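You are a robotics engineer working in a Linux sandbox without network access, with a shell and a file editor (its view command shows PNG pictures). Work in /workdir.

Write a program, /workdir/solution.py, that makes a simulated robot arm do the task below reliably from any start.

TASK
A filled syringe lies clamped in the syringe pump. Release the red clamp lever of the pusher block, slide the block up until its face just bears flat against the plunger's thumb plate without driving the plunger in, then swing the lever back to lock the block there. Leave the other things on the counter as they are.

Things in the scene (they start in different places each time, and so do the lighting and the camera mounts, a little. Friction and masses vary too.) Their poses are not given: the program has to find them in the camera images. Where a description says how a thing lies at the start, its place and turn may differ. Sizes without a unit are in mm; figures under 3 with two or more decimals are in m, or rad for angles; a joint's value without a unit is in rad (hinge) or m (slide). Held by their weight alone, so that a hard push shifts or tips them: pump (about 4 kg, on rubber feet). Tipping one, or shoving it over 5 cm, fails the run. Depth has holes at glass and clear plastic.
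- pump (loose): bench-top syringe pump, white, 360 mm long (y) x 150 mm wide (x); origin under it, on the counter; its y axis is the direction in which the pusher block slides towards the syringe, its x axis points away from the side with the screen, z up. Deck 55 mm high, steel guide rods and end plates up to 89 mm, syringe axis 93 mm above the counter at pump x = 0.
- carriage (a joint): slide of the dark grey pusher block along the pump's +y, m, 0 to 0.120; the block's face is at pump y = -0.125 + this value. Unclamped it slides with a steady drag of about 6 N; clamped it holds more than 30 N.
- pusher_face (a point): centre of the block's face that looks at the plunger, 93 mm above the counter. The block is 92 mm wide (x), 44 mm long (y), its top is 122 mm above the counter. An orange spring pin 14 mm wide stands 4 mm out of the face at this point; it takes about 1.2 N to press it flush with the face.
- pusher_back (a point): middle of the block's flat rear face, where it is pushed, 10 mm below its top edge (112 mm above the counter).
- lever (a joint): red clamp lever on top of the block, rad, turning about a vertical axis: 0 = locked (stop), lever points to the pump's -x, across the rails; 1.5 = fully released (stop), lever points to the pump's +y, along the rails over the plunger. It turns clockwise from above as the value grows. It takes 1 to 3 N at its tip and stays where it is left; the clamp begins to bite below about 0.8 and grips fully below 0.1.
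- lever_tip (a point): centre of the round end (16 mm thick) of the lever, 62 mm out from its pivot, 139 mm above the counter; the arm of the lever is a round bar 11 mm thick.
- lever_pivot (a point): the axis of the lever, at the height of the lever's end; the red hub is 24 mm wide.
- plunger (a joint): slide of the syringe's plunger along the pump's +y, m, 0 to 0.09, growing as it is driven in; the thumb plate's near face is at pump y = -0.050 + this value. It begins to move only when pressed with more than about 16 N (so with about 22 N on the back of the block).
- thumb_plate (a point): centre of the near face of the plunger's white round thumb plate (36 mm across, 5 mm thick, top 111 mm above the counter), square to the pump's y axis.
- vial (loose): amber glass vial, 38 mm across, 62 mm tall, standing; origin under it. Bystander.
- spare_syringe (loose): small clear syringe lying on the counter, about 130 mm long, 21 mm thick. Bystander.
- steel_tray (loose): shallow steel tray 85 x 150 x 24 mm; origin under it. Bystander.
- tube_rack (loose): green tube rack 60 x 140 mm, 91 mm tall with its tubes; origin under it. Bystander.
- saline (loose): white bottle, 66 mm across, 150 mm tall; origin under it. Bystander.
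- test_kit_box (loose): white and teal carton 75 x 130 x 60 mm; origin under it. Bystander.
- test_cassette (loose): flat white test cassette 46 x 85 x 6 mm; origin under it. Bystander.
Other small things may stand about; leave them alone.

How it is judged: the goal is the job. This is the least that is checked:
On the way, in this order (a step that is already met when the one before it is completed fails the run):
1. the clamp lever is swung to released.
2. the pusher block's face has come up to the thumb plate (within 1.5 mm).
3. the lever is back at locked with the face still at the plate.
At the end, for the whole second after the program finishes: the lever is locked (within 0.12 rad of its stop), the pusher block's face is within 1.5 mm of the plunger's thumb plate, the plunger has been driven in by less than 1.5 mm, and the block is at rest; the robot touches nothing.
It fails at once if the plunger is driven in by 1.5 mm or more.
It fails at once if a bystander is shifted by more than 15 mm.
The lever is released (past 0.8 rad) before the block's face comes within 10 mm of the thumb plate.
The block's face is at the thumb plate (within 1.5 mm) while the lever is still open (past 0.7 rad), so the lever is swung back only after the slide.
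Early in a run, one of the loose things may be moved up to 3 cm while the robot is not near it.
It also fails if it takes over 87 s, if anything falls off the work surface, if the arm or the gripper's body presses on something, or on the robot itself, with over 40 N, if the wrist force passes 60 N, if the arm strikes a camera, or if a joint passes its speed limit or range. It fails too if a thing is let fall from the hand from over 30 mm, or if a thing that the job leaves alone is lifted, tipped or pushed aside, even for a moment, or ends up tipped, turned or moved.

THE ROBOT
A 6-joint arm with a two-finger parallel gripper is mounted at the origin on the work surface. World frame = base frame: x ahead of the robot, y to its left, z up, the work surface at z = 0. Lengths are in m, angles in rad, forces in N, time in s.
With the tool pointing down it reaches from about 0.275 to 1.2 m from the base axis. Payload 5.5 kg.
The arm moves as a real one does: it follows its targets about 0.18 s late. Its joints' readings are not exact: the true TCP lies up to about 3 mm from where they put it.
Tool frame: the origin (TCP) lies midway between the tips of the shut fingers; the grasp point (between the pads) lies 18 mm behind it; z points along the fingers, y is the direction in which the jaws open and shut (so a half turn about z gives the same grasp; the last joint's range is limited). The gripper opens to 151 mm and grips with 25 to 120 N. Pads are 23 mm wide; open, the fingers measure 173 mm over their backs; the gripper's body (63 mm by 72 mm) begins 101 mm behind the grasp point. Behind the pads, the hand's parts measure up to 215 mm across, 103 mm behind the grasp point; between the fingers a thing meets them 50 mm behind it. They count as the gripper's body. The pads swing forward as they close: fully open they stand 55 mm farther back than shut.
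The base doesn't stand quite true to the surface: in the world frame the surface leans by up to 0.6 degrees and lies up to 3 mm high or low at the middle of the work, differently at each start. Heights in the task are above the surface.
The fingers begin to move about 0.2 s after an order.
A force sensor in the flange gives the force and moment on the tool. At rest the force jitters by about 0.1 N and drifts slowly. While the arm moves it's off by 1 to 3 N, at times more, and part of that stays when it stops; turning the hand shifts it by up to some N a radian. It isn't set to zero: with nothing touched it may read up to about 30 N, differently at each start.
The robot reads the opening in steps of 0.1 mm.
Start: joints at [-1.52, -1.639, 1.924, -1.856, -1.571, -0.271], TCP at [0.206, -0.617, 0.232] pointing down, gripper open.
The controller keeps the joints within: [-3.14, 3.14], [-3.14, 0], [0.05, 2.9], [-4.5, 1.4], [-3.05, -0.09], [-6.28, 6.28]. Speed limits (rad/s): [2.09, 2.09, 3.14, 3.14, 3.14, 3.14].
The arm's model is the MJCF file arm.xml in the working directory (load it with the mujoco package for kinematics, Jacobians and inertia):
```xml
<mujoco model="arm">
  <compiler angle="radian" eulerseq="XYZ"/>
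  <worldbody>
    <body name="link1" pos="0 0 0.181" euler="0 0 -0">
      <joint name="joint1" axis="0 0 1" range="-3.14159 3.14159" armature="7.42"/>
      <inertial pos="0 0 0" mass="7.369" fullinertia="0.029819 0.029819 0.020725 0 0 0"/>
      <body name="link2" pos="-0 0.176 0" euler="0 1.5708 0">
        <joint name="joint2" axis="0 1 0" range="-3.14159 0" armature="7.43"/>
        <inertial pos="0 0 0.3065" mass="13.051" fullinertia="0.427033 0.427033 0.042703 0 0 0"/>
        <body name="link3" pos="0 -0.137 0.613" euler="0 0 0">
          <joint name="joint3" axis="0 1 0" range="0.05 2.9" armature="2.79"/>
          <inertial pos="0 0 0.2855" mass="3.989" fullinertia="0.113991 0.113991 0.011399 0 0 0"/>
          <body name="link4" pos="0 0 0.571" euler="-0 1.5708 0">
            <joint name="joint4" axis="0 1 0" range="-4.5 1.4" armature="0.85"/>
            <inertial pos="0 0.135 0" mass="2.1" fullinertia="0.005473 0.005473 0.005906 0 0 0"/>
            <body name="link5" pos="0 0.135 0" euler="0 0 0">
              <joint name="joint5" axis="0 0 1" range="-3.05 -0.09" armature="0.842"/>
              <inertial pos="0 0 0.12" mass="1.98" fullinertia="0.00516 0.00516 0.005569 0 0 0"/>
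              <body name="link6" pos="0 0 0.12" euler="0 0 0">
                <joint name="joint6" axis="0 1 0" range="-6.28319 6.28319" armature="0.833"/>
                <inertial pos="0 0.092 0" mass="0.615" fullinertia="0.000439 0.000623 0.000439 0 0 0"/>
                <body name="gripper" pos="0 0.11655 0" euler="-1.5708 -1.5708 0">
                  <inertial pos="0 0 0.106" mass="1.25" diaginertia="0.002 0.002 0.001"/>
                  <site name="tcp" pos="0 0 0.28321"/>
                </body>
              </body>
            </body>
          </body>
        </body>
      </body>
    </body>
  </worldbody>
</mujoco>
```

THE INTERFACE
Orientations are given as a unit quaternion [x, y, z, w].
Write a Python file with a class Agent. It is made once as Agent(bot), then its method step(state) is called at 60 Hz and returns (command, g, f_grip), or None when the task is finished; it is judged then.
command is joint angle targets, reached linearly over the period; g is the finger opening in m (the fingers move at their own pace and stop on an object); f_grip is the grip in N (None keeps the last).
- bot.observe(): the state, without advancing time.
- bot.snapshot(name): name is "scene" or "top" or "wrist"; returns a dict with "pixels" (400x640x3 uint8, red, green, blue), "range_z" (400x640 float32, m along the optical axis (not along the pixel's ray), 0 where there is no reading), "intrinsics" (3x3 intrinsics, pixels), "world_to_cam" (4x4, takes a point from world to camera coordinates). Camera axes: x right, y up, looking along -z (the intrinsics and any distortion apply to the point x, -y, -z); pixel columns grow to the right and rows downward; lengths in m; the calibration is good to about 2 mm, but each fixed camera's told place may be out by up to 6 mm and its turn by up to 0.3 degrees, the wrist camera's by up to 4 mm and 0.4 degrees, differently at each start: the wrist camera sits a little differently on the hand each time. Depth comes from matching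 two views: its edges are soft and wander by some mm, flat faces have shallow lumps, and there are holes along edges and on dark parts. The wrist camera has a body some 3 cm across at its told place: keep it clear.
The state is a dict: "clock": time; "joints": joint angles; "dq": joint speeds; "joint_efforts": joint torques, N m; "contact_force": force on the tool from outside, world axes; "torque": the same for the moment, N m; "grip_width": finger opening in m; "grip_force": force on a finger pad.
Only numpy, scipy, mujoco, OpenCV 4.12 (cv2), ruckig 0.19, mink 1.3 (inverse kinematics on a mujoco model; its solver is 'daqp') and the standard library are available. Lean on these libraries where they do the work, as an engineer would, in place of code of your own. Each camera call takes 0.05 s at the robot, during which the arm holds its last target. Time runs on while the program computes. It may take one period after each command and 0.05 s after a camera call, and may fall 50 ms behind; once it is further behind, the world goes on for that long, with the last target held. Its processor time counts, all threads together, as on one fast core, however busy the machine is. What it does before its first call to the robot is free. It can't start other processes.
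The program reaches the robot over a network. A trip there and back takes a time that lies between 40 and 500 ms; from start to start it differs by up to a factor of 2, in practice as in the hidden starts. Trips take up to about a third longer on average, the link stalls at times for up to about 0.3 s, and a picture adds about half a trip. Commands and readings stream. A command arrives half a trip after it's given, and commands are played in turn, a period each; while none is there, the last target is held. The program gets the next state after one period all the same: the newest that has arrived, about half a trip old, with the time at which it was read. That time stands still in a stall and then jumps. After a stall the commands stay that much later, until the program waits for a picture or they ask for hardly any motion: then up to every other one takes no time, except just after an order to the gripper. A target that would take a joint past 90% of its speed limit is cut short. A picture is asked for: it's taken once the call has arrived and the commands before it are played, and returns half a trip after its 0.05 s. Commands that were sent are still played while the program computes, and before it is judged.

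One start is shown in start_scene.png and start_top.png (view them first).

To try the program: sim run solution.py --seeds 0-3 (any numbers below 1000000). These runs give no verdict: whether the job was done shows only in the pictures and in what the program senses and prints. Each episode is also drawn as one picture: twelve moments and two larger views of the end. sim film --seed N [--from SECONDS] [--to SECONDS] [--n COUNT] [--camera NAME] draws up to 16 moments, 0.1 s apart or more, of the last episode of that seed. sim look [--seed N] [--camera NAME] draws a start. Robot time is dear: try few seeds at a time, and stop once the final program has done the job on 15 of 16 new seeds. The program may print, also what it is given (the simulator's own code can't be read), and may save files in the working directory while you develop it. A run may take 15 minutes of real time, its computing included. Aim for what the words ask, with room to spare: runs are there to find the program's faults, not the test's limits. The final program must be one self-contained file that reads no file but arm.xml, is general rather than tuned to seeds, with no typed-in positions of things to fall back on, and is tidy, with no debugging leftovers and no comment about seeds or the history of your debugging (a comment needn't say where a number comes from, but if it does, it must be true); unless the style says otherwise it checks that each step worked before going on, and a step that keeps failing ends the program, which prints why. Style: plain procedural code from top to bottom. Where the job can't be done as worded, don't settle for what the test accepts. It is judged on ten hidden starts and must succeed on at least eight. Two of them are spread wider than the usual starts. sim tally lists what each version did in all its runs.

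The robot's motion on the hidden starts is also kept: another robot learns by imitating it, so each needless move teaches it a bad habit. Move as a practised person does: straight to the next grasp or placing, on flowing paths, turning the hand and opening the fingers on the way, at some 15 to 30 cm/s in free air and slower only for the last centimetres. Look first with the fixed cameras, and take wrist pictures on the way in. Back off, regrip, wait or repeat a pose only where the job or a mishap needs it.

View /workdir/start_scene.png

View /workdir/start_top.png

```bash
cd /workdir; ls -la; cat arm.xml; sim --help; sim run --help; sim look --help; sim film --help; nproc; python -V
```

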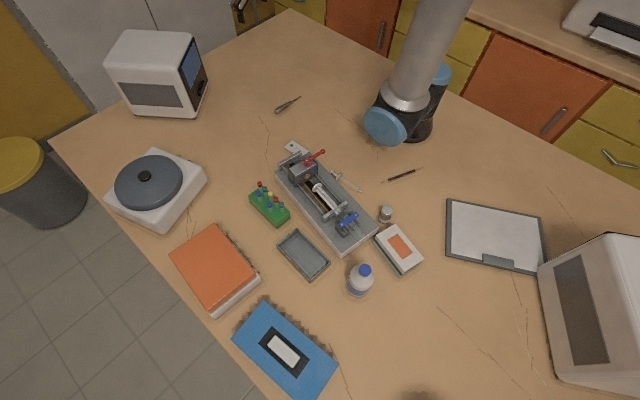

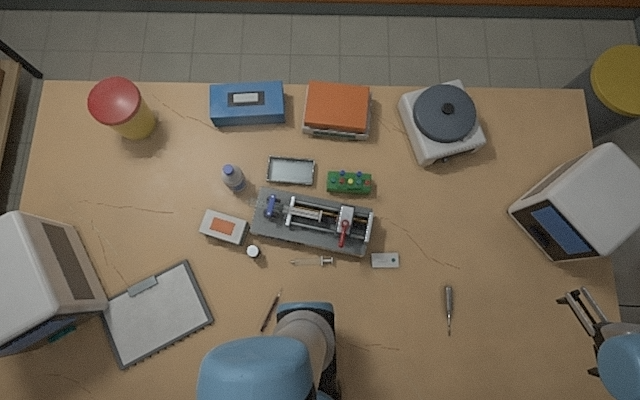

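```text
total 728
drwxr-xr-x  3 agent agent   4096 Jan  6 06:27 .
drwxr-xr-x 23 root  root    4096 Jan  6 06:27 ..
-rw-r--r--  1 agent agent   1917 Jan  1  1970 arm.xml
drwxr-xr-x  2 agent agent   4096 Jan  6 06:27 pics
-rw-r--r--  1 agent agent 342993 Jan  1  1970 start_scene.png
-rw-r--r--  1 agent agent 382193 Jan  1  1970 start_top.png
<mujoco model="arm">
  <compiler angle="radian" eulerseq="XYZ"/>
  <worldbody>
    <body name="link1" pos="0 0 0.181" euler="0 0 -0">
      <joint name="joint1" axis="0 0 1" range="-3.14159 3.14159" armature="7.42"/>
      <inertial pos="0 0 0" mass="7.369" fullinertia="0.029819 0.029819 0.020725 0 0 0"/>
      <body name="link2" pos="-0 0.176 0" euler="0 1.5708 0">
        <joint name="joint2" axis="0 1 0" range="-3.14159 0" armature="7.43"/>
        <inertial pos="0 0 0.3065" mass="13.051" fullinertia="0.427033 0.427033 0.042703 0 0 0"/>
        <body name="link3" pos="0 -0.137 0.613" euler="0 0 0">
          <joint name="joint3" axis="0 1 0" range="0.05 2.9" armature="2.79"/>
          <inertial pos="0 0 0.2855" mass="3.989" fullinertia="0.113991 0.113991 0.011399 0 0 0"/>
          <body name="link4" pos="0 0 0.571" euler="-0 1.5708 0">
            <joint name="joint4" axis="0 1 0" range="-4.5 1.4" armature="0.85"/>
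            <inertial pos="0 0.135 0" mass="2.1" fullinertia="0.005473 0.005473 0.005906 0 0 0"/>
            <body name="link5" pos="0 0.135 0" euler="0 0 0">
              <joint name="joint5" axis="0 0 1" range="-3.05 -0.09" armature="0.842"/>
              <inertial pos="0 0 0.12" mass="1.98" fullinertia="0.00516 0.00516 0.005569 0 0 0"/>
              <body name="link6" pos="0 0 0.12" euler="0 0 0">
                <joint name="joint6" axis="0 1 0" range="-6.28319 6.28319" armature="0.833"/>
                <inertial pos="0 0.092 0" mass="0.615" fullinertia="0.000439 0.000623 0.000439 0 0 0"/>
                <body name="gripper" pos="0 0.11655 0" euler="-1.5708 -1.5708 0">
                  <inertial pos="0 0 0.106" mass="1.25" diaginertia="0.002 0.002 0.001"/>
                  <site name="tcp" pos="0 0 0.28321"/>
                </body>
              </body>
            </body>
          </body>
        </body>
      </body>
    </body>
  </worldbody>
</mujoco>usage: sim [-h] {run,look,film,tally} ...

positional arguments:
  {run,look,film,tally}

options:
  -h, --help            show this help message and exit
usage: sim run [-h] [--seeds SEEDS] [--film] program

positional arguments:
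  program

options:
  -h, --help     show this help message and exit
  --seeds SEEDS
  --film
usage: sim look [-h] [--seed SEED] [--camera CAMERA]

options:
  -h, --help       show this help message and exit
  --seed SEED
  --camera CAMERA
usage: sim film [-h] [--seed SEED] [--from START] [--to STOP] [--n N]
                [--camera CAMERA]

options:
  -h, --help       show this help message and exit
  --seed SEED
  --from START
  --to STOP
  --n N
  --camera CAMERA
4
Python 3.13.15
```

```bash
cd /workdir; mkdir -p data; ls pics; cat > grab.py <<'E'
import pickle, time, os
class Agent:
    def __init__(s, bot):
        s.bot=bot
    def step(s, st):
        d={'state':st}
        for n in ('top','scene','wrist'):
            d[n]=s.bot.snapshot(n); print(n, s.bot.observe()['clock'])
        k=len(os.listdir('/workdir/data'))
        pickle.dump(d,open(f'/workdir/data/g{k}_{os.getpid()}.pkl','wb'))
        print(st, d['wrist']['world_to_cam'], d['wrist']['intrinsics'], d['top'].keys())
        return None
E
sim run grab.py --seeds 0-5; ls -l data pics
```

```text
seed 0: ran (1.67 s)
  peaks (forces smoothed over 0.04 s; joint_speed as a share of its limit): {'wrist_N': 0.04, 'joint_speed': 0.0}
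  printed:
    top 0.0917
    scene 0.2167
    wrist 0.3583
    {'clock': 0.0, 'joints': array([-1.52000154, -1.63870066,  1.92420295, -1.85629941, -1.57079834,
           -0.27100417]), 'dq': array([ 3.87754285e-04, -2.77141413e-04, -1.13343889e-03, -3.74973362e-05,
           -6.15617417e-04, -3.26626735e-04]), 'joint_efforts': array([-1.68342078e-01, -3.95962405e+01, -4.72998731e+01, -4.56872199e+00,
            1.12986379e-02,  8.68608795e-03]), 'contact_force': array([  4.19238438,   7.61192447, -12.72153269]), 'torque': array([ 0.25409493, -0.01843406,  0.07319306]), 'grip_force': 0.0, 'grip_width': 0.150756} [[-9.48648486e-01 -3.16331406e-01  7.01071472e-04 -1.94515085e-02]
     [ 2.99965727e-01 -9.00268553e-01 -3.15494999e-01 -5.54021689e-01]
     [ 1.00432129e-01 -2.99083556e-01  9.48926980e-01 -6.63894272e-01]
     [ 0.00000000e+00  0.00000000e+00  0.00000000e+00  1.00000000e+00]] [[361.02860228   0.         322.07009016]
     [  0.         361.02860228 195.8992744 ]
     [  0.           0.           1.        ]] dict_keys(['pixels', 'range_z', 'intrinsics', 'world_to_cam'])
seed 1: ran (1.73 s)
  peaks (forces smoothed over 0.04 s; joint_speed as a share of its limit): {'wrist_N': 0.04, 'joint_speed': 0.0}
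  printed:
    top 0.1083
    scene 0.25
    wrist 0.4
    {'clock': 0.0, 'joints': array([-1.51999971, -1.6386989 ,  1.92420018, -1.85630142, -1.57079789,
           -0.27099908]), 'dq': array([-0.00010021,  0.00020998, -0.00076317,  0.00029561,  0.00120641,
            0.00074817]), 'joint_efforts': array([ 3.70793757e-01, -4.00967935e+01, -4.71994750e+01, -4.54678101e+00,
            6.21514326e-02,  2.03506985e-02]), 'contact_force': array([ 1.01036763, -7.57454634, -3.28899587]), 'torque': array([ 0.02071933, -0.00018984,  0.01417215]), 'grip_force': 0.0, 'grip_width': 0.150756} [[-9.48648477e-01 -3.16331432e-01  7.01097055e-04 -1.94516900e-02]
     [ 2.99965758e-01 -9.00268590e-01 -3.15494864e-01 -5.54022090e-01]
     [ 1.00432118e-01 -2.99083417e-01  9.48927025e-01 -6.63892999e-01]
     [ 0.00000000e+00  0.00000000e+00  0.00000000e+00  1.00000000e+00]] [[361.02860228   0.         322.07009016]
     [  0.         361.02860228 195.8992744 ]
     [  0.           0.           1.        ]] dict_keys(['pixels', 'range_z', 'intrinsics', 'world_to_cam'])
seed 2: ran (1.76 s)
  peaks (forces smoothed over 0.04 s; joint_speed as a share of its limit): {'wrist_N': 0.06, 'joint_speed': 0.0}
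  printed:
    top 0.2167
    scene 0.3333
    wrist 0.4417
    {'clock': 0.0, 'joints': array([-1.51999715, -1.63869882,  1.92420156, -1.85629987, -1.57079983,
           -0.27099745]), 'dq': array([-3.49896433e-04, -3.61887034e-04,  4.21911529e-04,  6.65806131e-04,
           -3.27300998e-05, -6.15871541e-04]), 'joint_efforts': array([-2.91836670e-01, -3.95375208e+01, -4.73199656e+01, -4.57296411e+00,
            6.99782667e-03, -1.57712409e-02]), 'contact_force': array([ -0.3174397 ,  -2.6250225 , -11.00187101]), 'torque': array([ 0.05846211, -0.16663299,  0.0387317 ]), 'grip_force': 0.0, 'grip_width': 0.150756} [[-9.48648505e-01 -3.16331349e-01  7.00975735e-04 -1.94487302e-02]
     [ 2.99965707e-01 -9.00268580e-01 -3.15494941e-01 -5.54024596e-01]
     [ 1.00432006e-01 -2.99083535e-01  9.48927000e-01 -6.63890691e-01]
     [ 0.00000000e+00  0.00000000e+00  0.00000000e+00  1.00000000e+00]] [[361.02860228   0.         322.07009016]
     [  0.         361.02860228 195.8992744 ]
     [  0.           0.           1.        ]] dict_keys(['pixels', 'range_z', 'intrinsics', 'world_to_cam'])
seed 3: ran (1.63 s)
  peaks (forces smoothed over 0.04 s; joint_speed as a share of its limit): {'wrist_N': 0.04, 'joint_speed': 0.0}
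  printed:
    top 0.0917
    scene 0.2083
    wrist 0.3083
    {'clock': 0.0, 'joints': array([-1.51999889, -1.63869915,  1.92419958, -1.8562998 , -1.57079526,
           -0.27100003]), 'dq': array([-0.00051868,  0.00030889,  0.00027672,  0.00026025, -0.00021762,
           -0.0001547 ]), 'joint_efforts': array([-4.76973960e-01, -3.99411594e+01, -4.72537485e+01, -4.53425962e+00,
           -7.62191219e-03, -3.24122295e-03]), 'contact_force': array([3.6895144 , 0.2025901 , 0.76923377]), 'torque': array([-0.00734598, -0.0473215 ,  0.03326169]), 'grip_force': 0.0, 'grip_width': 0.150756} [[-9.48648541e-01 -3.16331243e-01  7.00957644e-04 -1.94503472e-02]
     [ 2.99965616e-01 -9.00268624e-01 -3.15494901e-01 -5.54022528e-01]
     [ 1.00431944e-01 -2.99083515e-01  9.48927013e-01 -6.63893846e-01]
     [ 0.00000000e+00  0.00000000e+00  0.00000000e+00  1.00000000e+00]] [[361.02860228   0.         322.07009016]
     [  0.         361.02860228 195.8992744 ]
     [  0.           0.           1.        ]] dict_keys(['pixels', 'range_z', 'intrinsics', 'world_to_cam'])
seed 4: ran (1.77 s)
  peaks (forces smoothed over 0.04 s; joint_speed as a share of its limit): {'wrist_N': 0.04, 'joint_speed': 0.0}
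  printed:
    top 0.1167
    scene 0.275
    wrist 0.4417
    {'clock': 0.0, 'joints': array([-1.51999925, -1.63869876,  1.92420093, -1.85629843, -1.57079735,
           -0.27100002]), 'dq': array([-3.96103671e-04, -2.90429860e-05, -1.55387233e-04, -6.27930708e-04,
           -7.97558695e-04,  5.82525830e-04]), 'joint_efforts': array([ 3.12280780e-01, -4.02457869e+01, -4.71954353e+01, -4.53828484e+00,
            1.27238280e-02, -1.20034196e-02]), 'contact_force': array([-9.42894715, -0.98640628, -2.73842491]), 'torque': array([-0.04784066,  0.26090544,  0.07813358]), 'grip_force': 0.0, 'grip_width': 0.150756} [[-9.48648492e-01 -3.16331389e-01  7.01027354e-04 -1.94527390e-02]
     [ 2.99965734e-01 -9.00268584e-01 -3.15494905e-01 -5.54021372e-01]
     [ 1.00432054e-01 -2.99083482e-01  9.48927012e-01 -6.63892957e-01]
     [ 0.00000000e+00  0.00000000e+00  0.00000000e+00  1.00000000e+00]] [[361.02860228   0.         322.07009016]
     [  0.         361.02860228 195.8992744 ]
     [  0.           0.           1.        ]] dict_keys(['pixels', 'range_z', 'intrinsics', 'world_to_cam'])
seed 5: ran (1.82 s)
  peaks (forces smoothed over 0.04 s; joint_speed as a share of its limit): {'wrist_N': 0.03, 'joint_speed': 0.0}
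  printed:
    top 0.1
    scene 0.375
    wrist 0.4917
    {'clock': 0.0, 'joints': array([-1.51999877, -1.63870083,  1.92420031, -1.85630276, -1.57079709,
           -0.27100281]), 'dq': array([ 0.0006343 ,  0.00097479,  0.00017651, -0.00140081,  0.00085824,
           -0.00011718]), 'joint_efforts': array([-2.82494943e-01, -3.94524632e+01, -4.73746625e+01, -4.55978810e+00,
           -1.30479518e-02,  1.02904517e-02]), 'contact_force': array([ 1.55639226, -8.88566382, -1.80447977]), 'torque': array([-0.60913348, -0.05321232, -0.26851506]), 'grip_force': 0.0, 'grip_width': 0.150756} [[-9.48648509e-01 -3.16331337e-01  7.01198553e-04 -1.94485950e-02]
     [ 2.99965640e-01 -9.00268638e-01 -3.15494841e-01 -5.54024495e-01]
     [ 1.00432172e-01 -2.99083375e-01  9.48927033e-01 -6.63891658e-01]
     [ 0.00000000e+00  0.00000000e+00  0.00000000e+00  1.00000000e+00]] [[361.02860228   0.         322.07009016]
     [  0.         361.02860228 195.8992744 ]
     [  0.           0.           1.        ]] dict_keys(['pixels', 'range_z', 'intrinsics', 'world_to_cam'])
6 run
data:
total 31512
-rw-r--r-- 1 agent agent 5377833 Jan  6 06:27 g0_911.pkl
-rw-r--r-- 1 agent agent 5377833 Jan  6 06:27 g1_905.pkl
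-rw-r--r-- 1 agent agent 5377833 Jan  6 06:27 g2_909.pkl
-rw-r--r-- 1 agent agent 5377833 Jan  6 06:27 g3_910.pkl
-rw-r--r-- 1 agent agent 5377833 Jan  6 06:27 g4_1391.pkl
-rw-r--r-- 1 agent agent 5377833 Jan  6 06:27 g5_1393.pkl

pics:
total 0
```

```bash
cd /workdir; cat > v.py <<'E'
import pickle,glob,cv2,numpy as np,mujoco
np.set_printoptions(precision=4,suppress=True)
fs=sorted(glob.glob('data/g*'))
ims=[];zs=[]
for f in fs:
    d=pickle.load(open(f,'rb'))
    ims.append(np.hstack([d['top']['pixels'],d['scene']['pixels']]))
    print(f,d['state']['contact_force'])
    for n in('top','scene'):print(n,np.linalg.inv(d[n]['world_to_cam'])[:3,3],d[n]['intrinsics'].ravel())
cv2.imwrite('a.png',np.vstack(ims[:3])[...,::-1]);cv2.imwrite('b.png',np.vstack(ims[3:])[...,::-1])
m=mujoco.MjModel.from_xml_path('arm.xml');D=mujoco.MjData(m);D.qpos[:]=d['state']['joints'];mujoco.mj_kinematics(m,D)
T=np.eye(4);T[:3,:3]=D.site_xmat[0].reshape(3,3);T[:3,3]=D.site_xpos[0]
print(T);print(np.linalg.inv(T)@np.linalg.inv(d['wrist']['world_to_cam']))
cv2.imwrite('c.png',d['wrist']['pixels'][...,::-1])
E
python v.py
```

View /workdir/a.png

View /workdir/b.png

View /workdir/c.png

```text
data/g0_911.pkl [3.6895 0.2026 0.7692]
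top [ 0.3035 -0.0142  1.2444] [386.4093   0.     309.9881   0.     386.4093 197.8891   0.       0.
   1.    ]
scene [0.8984 0.3074 0.8909] [307.3089   0.     312.653    0.     307.3089 197.5719   0.       0.
   1.    ]
data/g1_905.pkl [  4.1924   7.6119 -12.7215]
top [ 0.3091 -0.0282  1.2244] [386.4093   0.     309.9881   0.     386.4093 197.8891   0.       0.
   1.    ]
scene [0.8889 0.3143 0.9061] [307.3089   0.     312.653    0.     307.3089 197.5719   0.       0.
   1.    ]
data/g2_909.pkl [ -0.3174  -2.625  -11.0019]
top [ 0.2996 -0.0033  1.2494] [386.4093   0.     309.9881   0.     386.4093 197.8891   0.       0.
   1.    ]
scene [0.9059 0.3207 0.8889] [307.3089   0.     312.653    0.     307.3089 197.5719   0.       0.
   1.    ]
data/g3_910.pkl [ 1.0104 -7.5745 -3.289 ]
top [ 0.3008 -0.0104  1.2454] [386.4093   0.     309.9881   0.     386.4093 197.8891   0.       0.
   1.    ]
scene [0.8991 0.2961 0.8617] [307.3089   0.     312.653    0.     307.3089 197.5719   0.       0.
   1.    ]
data/g4_1391.pkl [-9.4289 -0.9864 -2.7384]
top [ 0.3004 -0.0212  1.249 ] [386.4093   0.     309.9881   0.     386.4093 197.8891   0.       0.
   1.    ]
scene [0.9092 0.3366 0.8891] [307.3089   0.     312.653    0.     307.3089 197.5719   0.       0.
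   1.    ]
data/g5_1393.pkl [ 1.5564 -8.8857 -1.8045]
top [ 0.3025 -0.0104  1.2325] [386.4093   0.     309.9881   0.     386.4093 197.8891   0.       0.
   1.    ]
scene [0.8953 0.2987 0.8908] [307.3089   0.     312.653    0.     307.3089 197.5719   0.       0.
   1.    ]
[[ 0.3163 -0.9487 -0.      0.2056]
 [-0.9487 -0.3163 -0.     -0.6167]
 [-0.      0.     -1.      0.232 ]
 [ 0.      0.      0.      1.    ]]
[[ 0.0001  0.9489  0.3155  0.0852]
 [ 1.      0.0002 -0.0007  0.0191]
 [-0.0007  0.3155 -0.9489 -0.2232]
 [ 0.      0.      0.      1.    ]]
```

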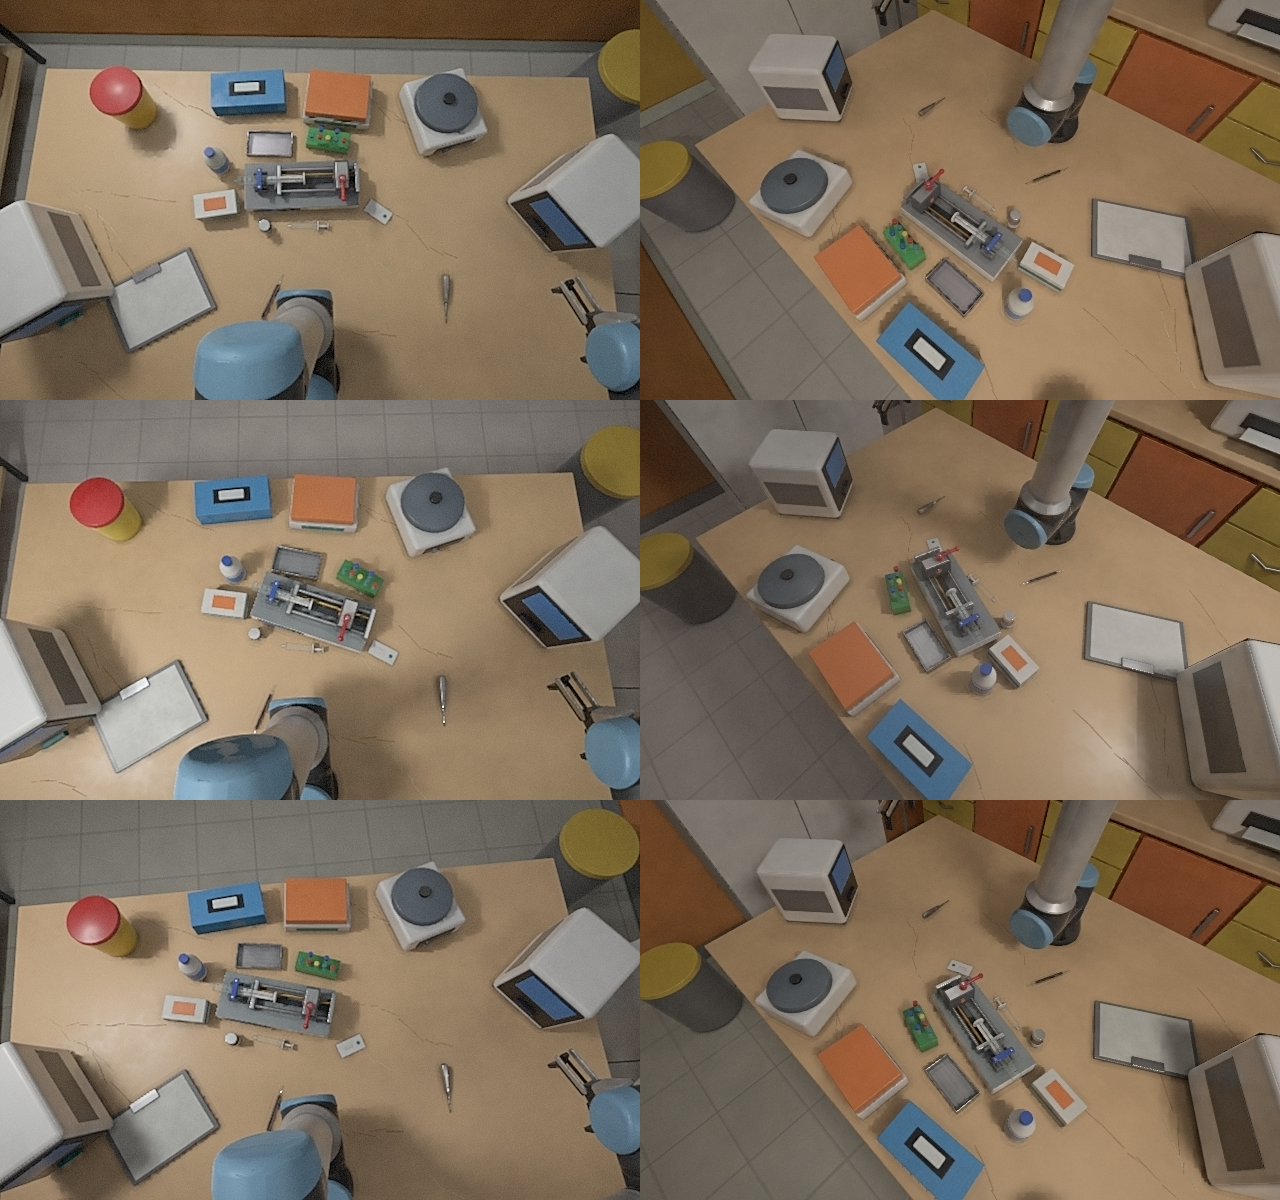

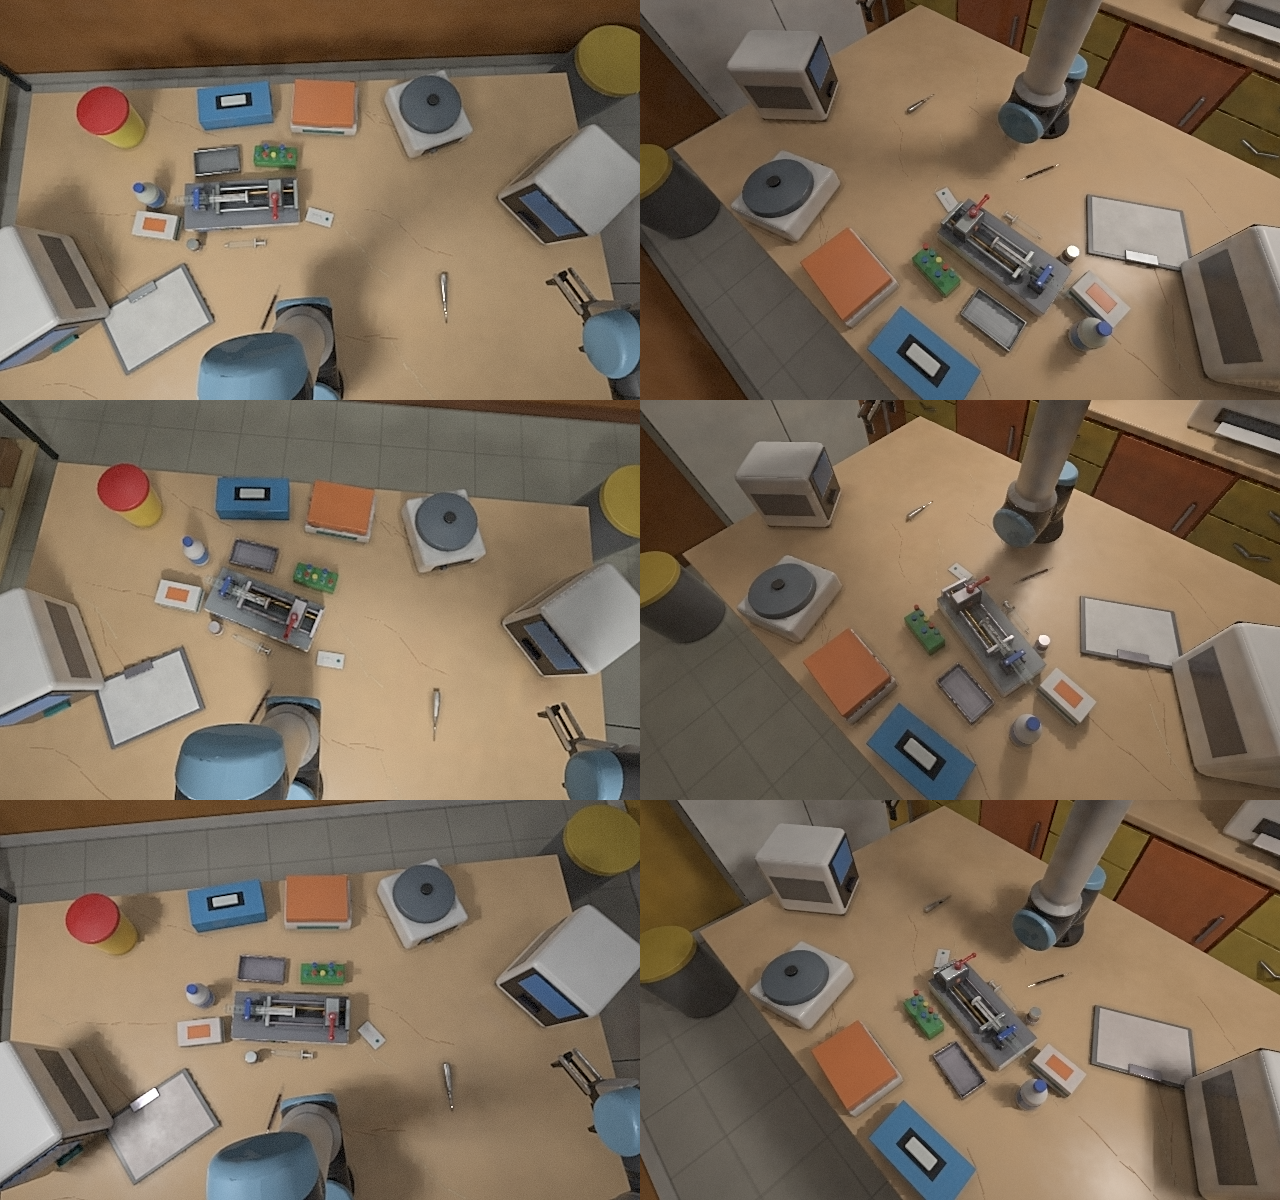

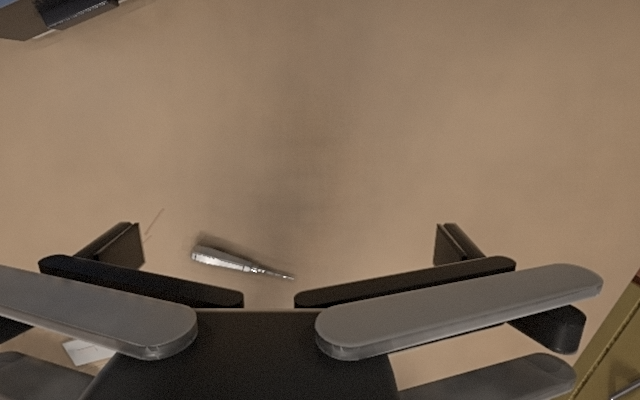

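```bash
cd /workdir; cat > u.py <<'E'
import pickle,glob,cv2,numpy as np
np.set_printoptions(precision=4,suppress=True,linewidth=180)
def cloud(s):
    z=s['range_z'];K=s['intrinsics'];v,u=np.mgrid[:400,:640]
    P=np.stack([(u-K[0,2])/K[0,0]*z,-(v-K[1,2])/K[1,1]*z,-z],-1)
    T=np.linalg.inv(s['world_to_cam'])
    return P@T[:3,:3].T+T[:3,3]
def hm(s,lo=-0.01,hi=0.16):
    P=cloud(s);c=cv2.applyColorMap(np.clip((P[...,2]-lo)/(hi-lo)*255,0,255).astype('u1'),cv2.COLORMAP_TURBO);c[s['range_z']==0]=0
    return c
E
cat > v.py <<'E'
from u import *
fs=sorted(glob.glob('data/g*'));r=[]
for f in fs[:3]:
    d=pickle.load(open(f,'rb'));s=d['top'];t=d['scene']
    a=np.hstack([s['pixels'][130:270,200:400,::-1],hm(s)[130:270,200:400],t['pixels'][140:280,250:410,::-1],hm(t)[140:280,250:410]])
    r.append(cv2.resize(a,None,fx=2.6,fy=2.6,interpolation=cv2.INTER_NEAREST))
cv2.imwrite('a.png',np.vstack(r))
d=pickle.load(open(fs[0],'rb'));P=cloud(d['top']);print(P[200,570],P[170,590],P[100,450],P[90,120],P[250,30])
E
python v.py
```

View /workdir/a.png

```text
[ 0.5142 -0.6873  0.2372] [ 0.5973 -0.7489  0.238 ] [ 0.8423 -0.4232  0.134 ] [0.8354 0.5776 0.1761] [0.3498 0.7029 0.2673]
```

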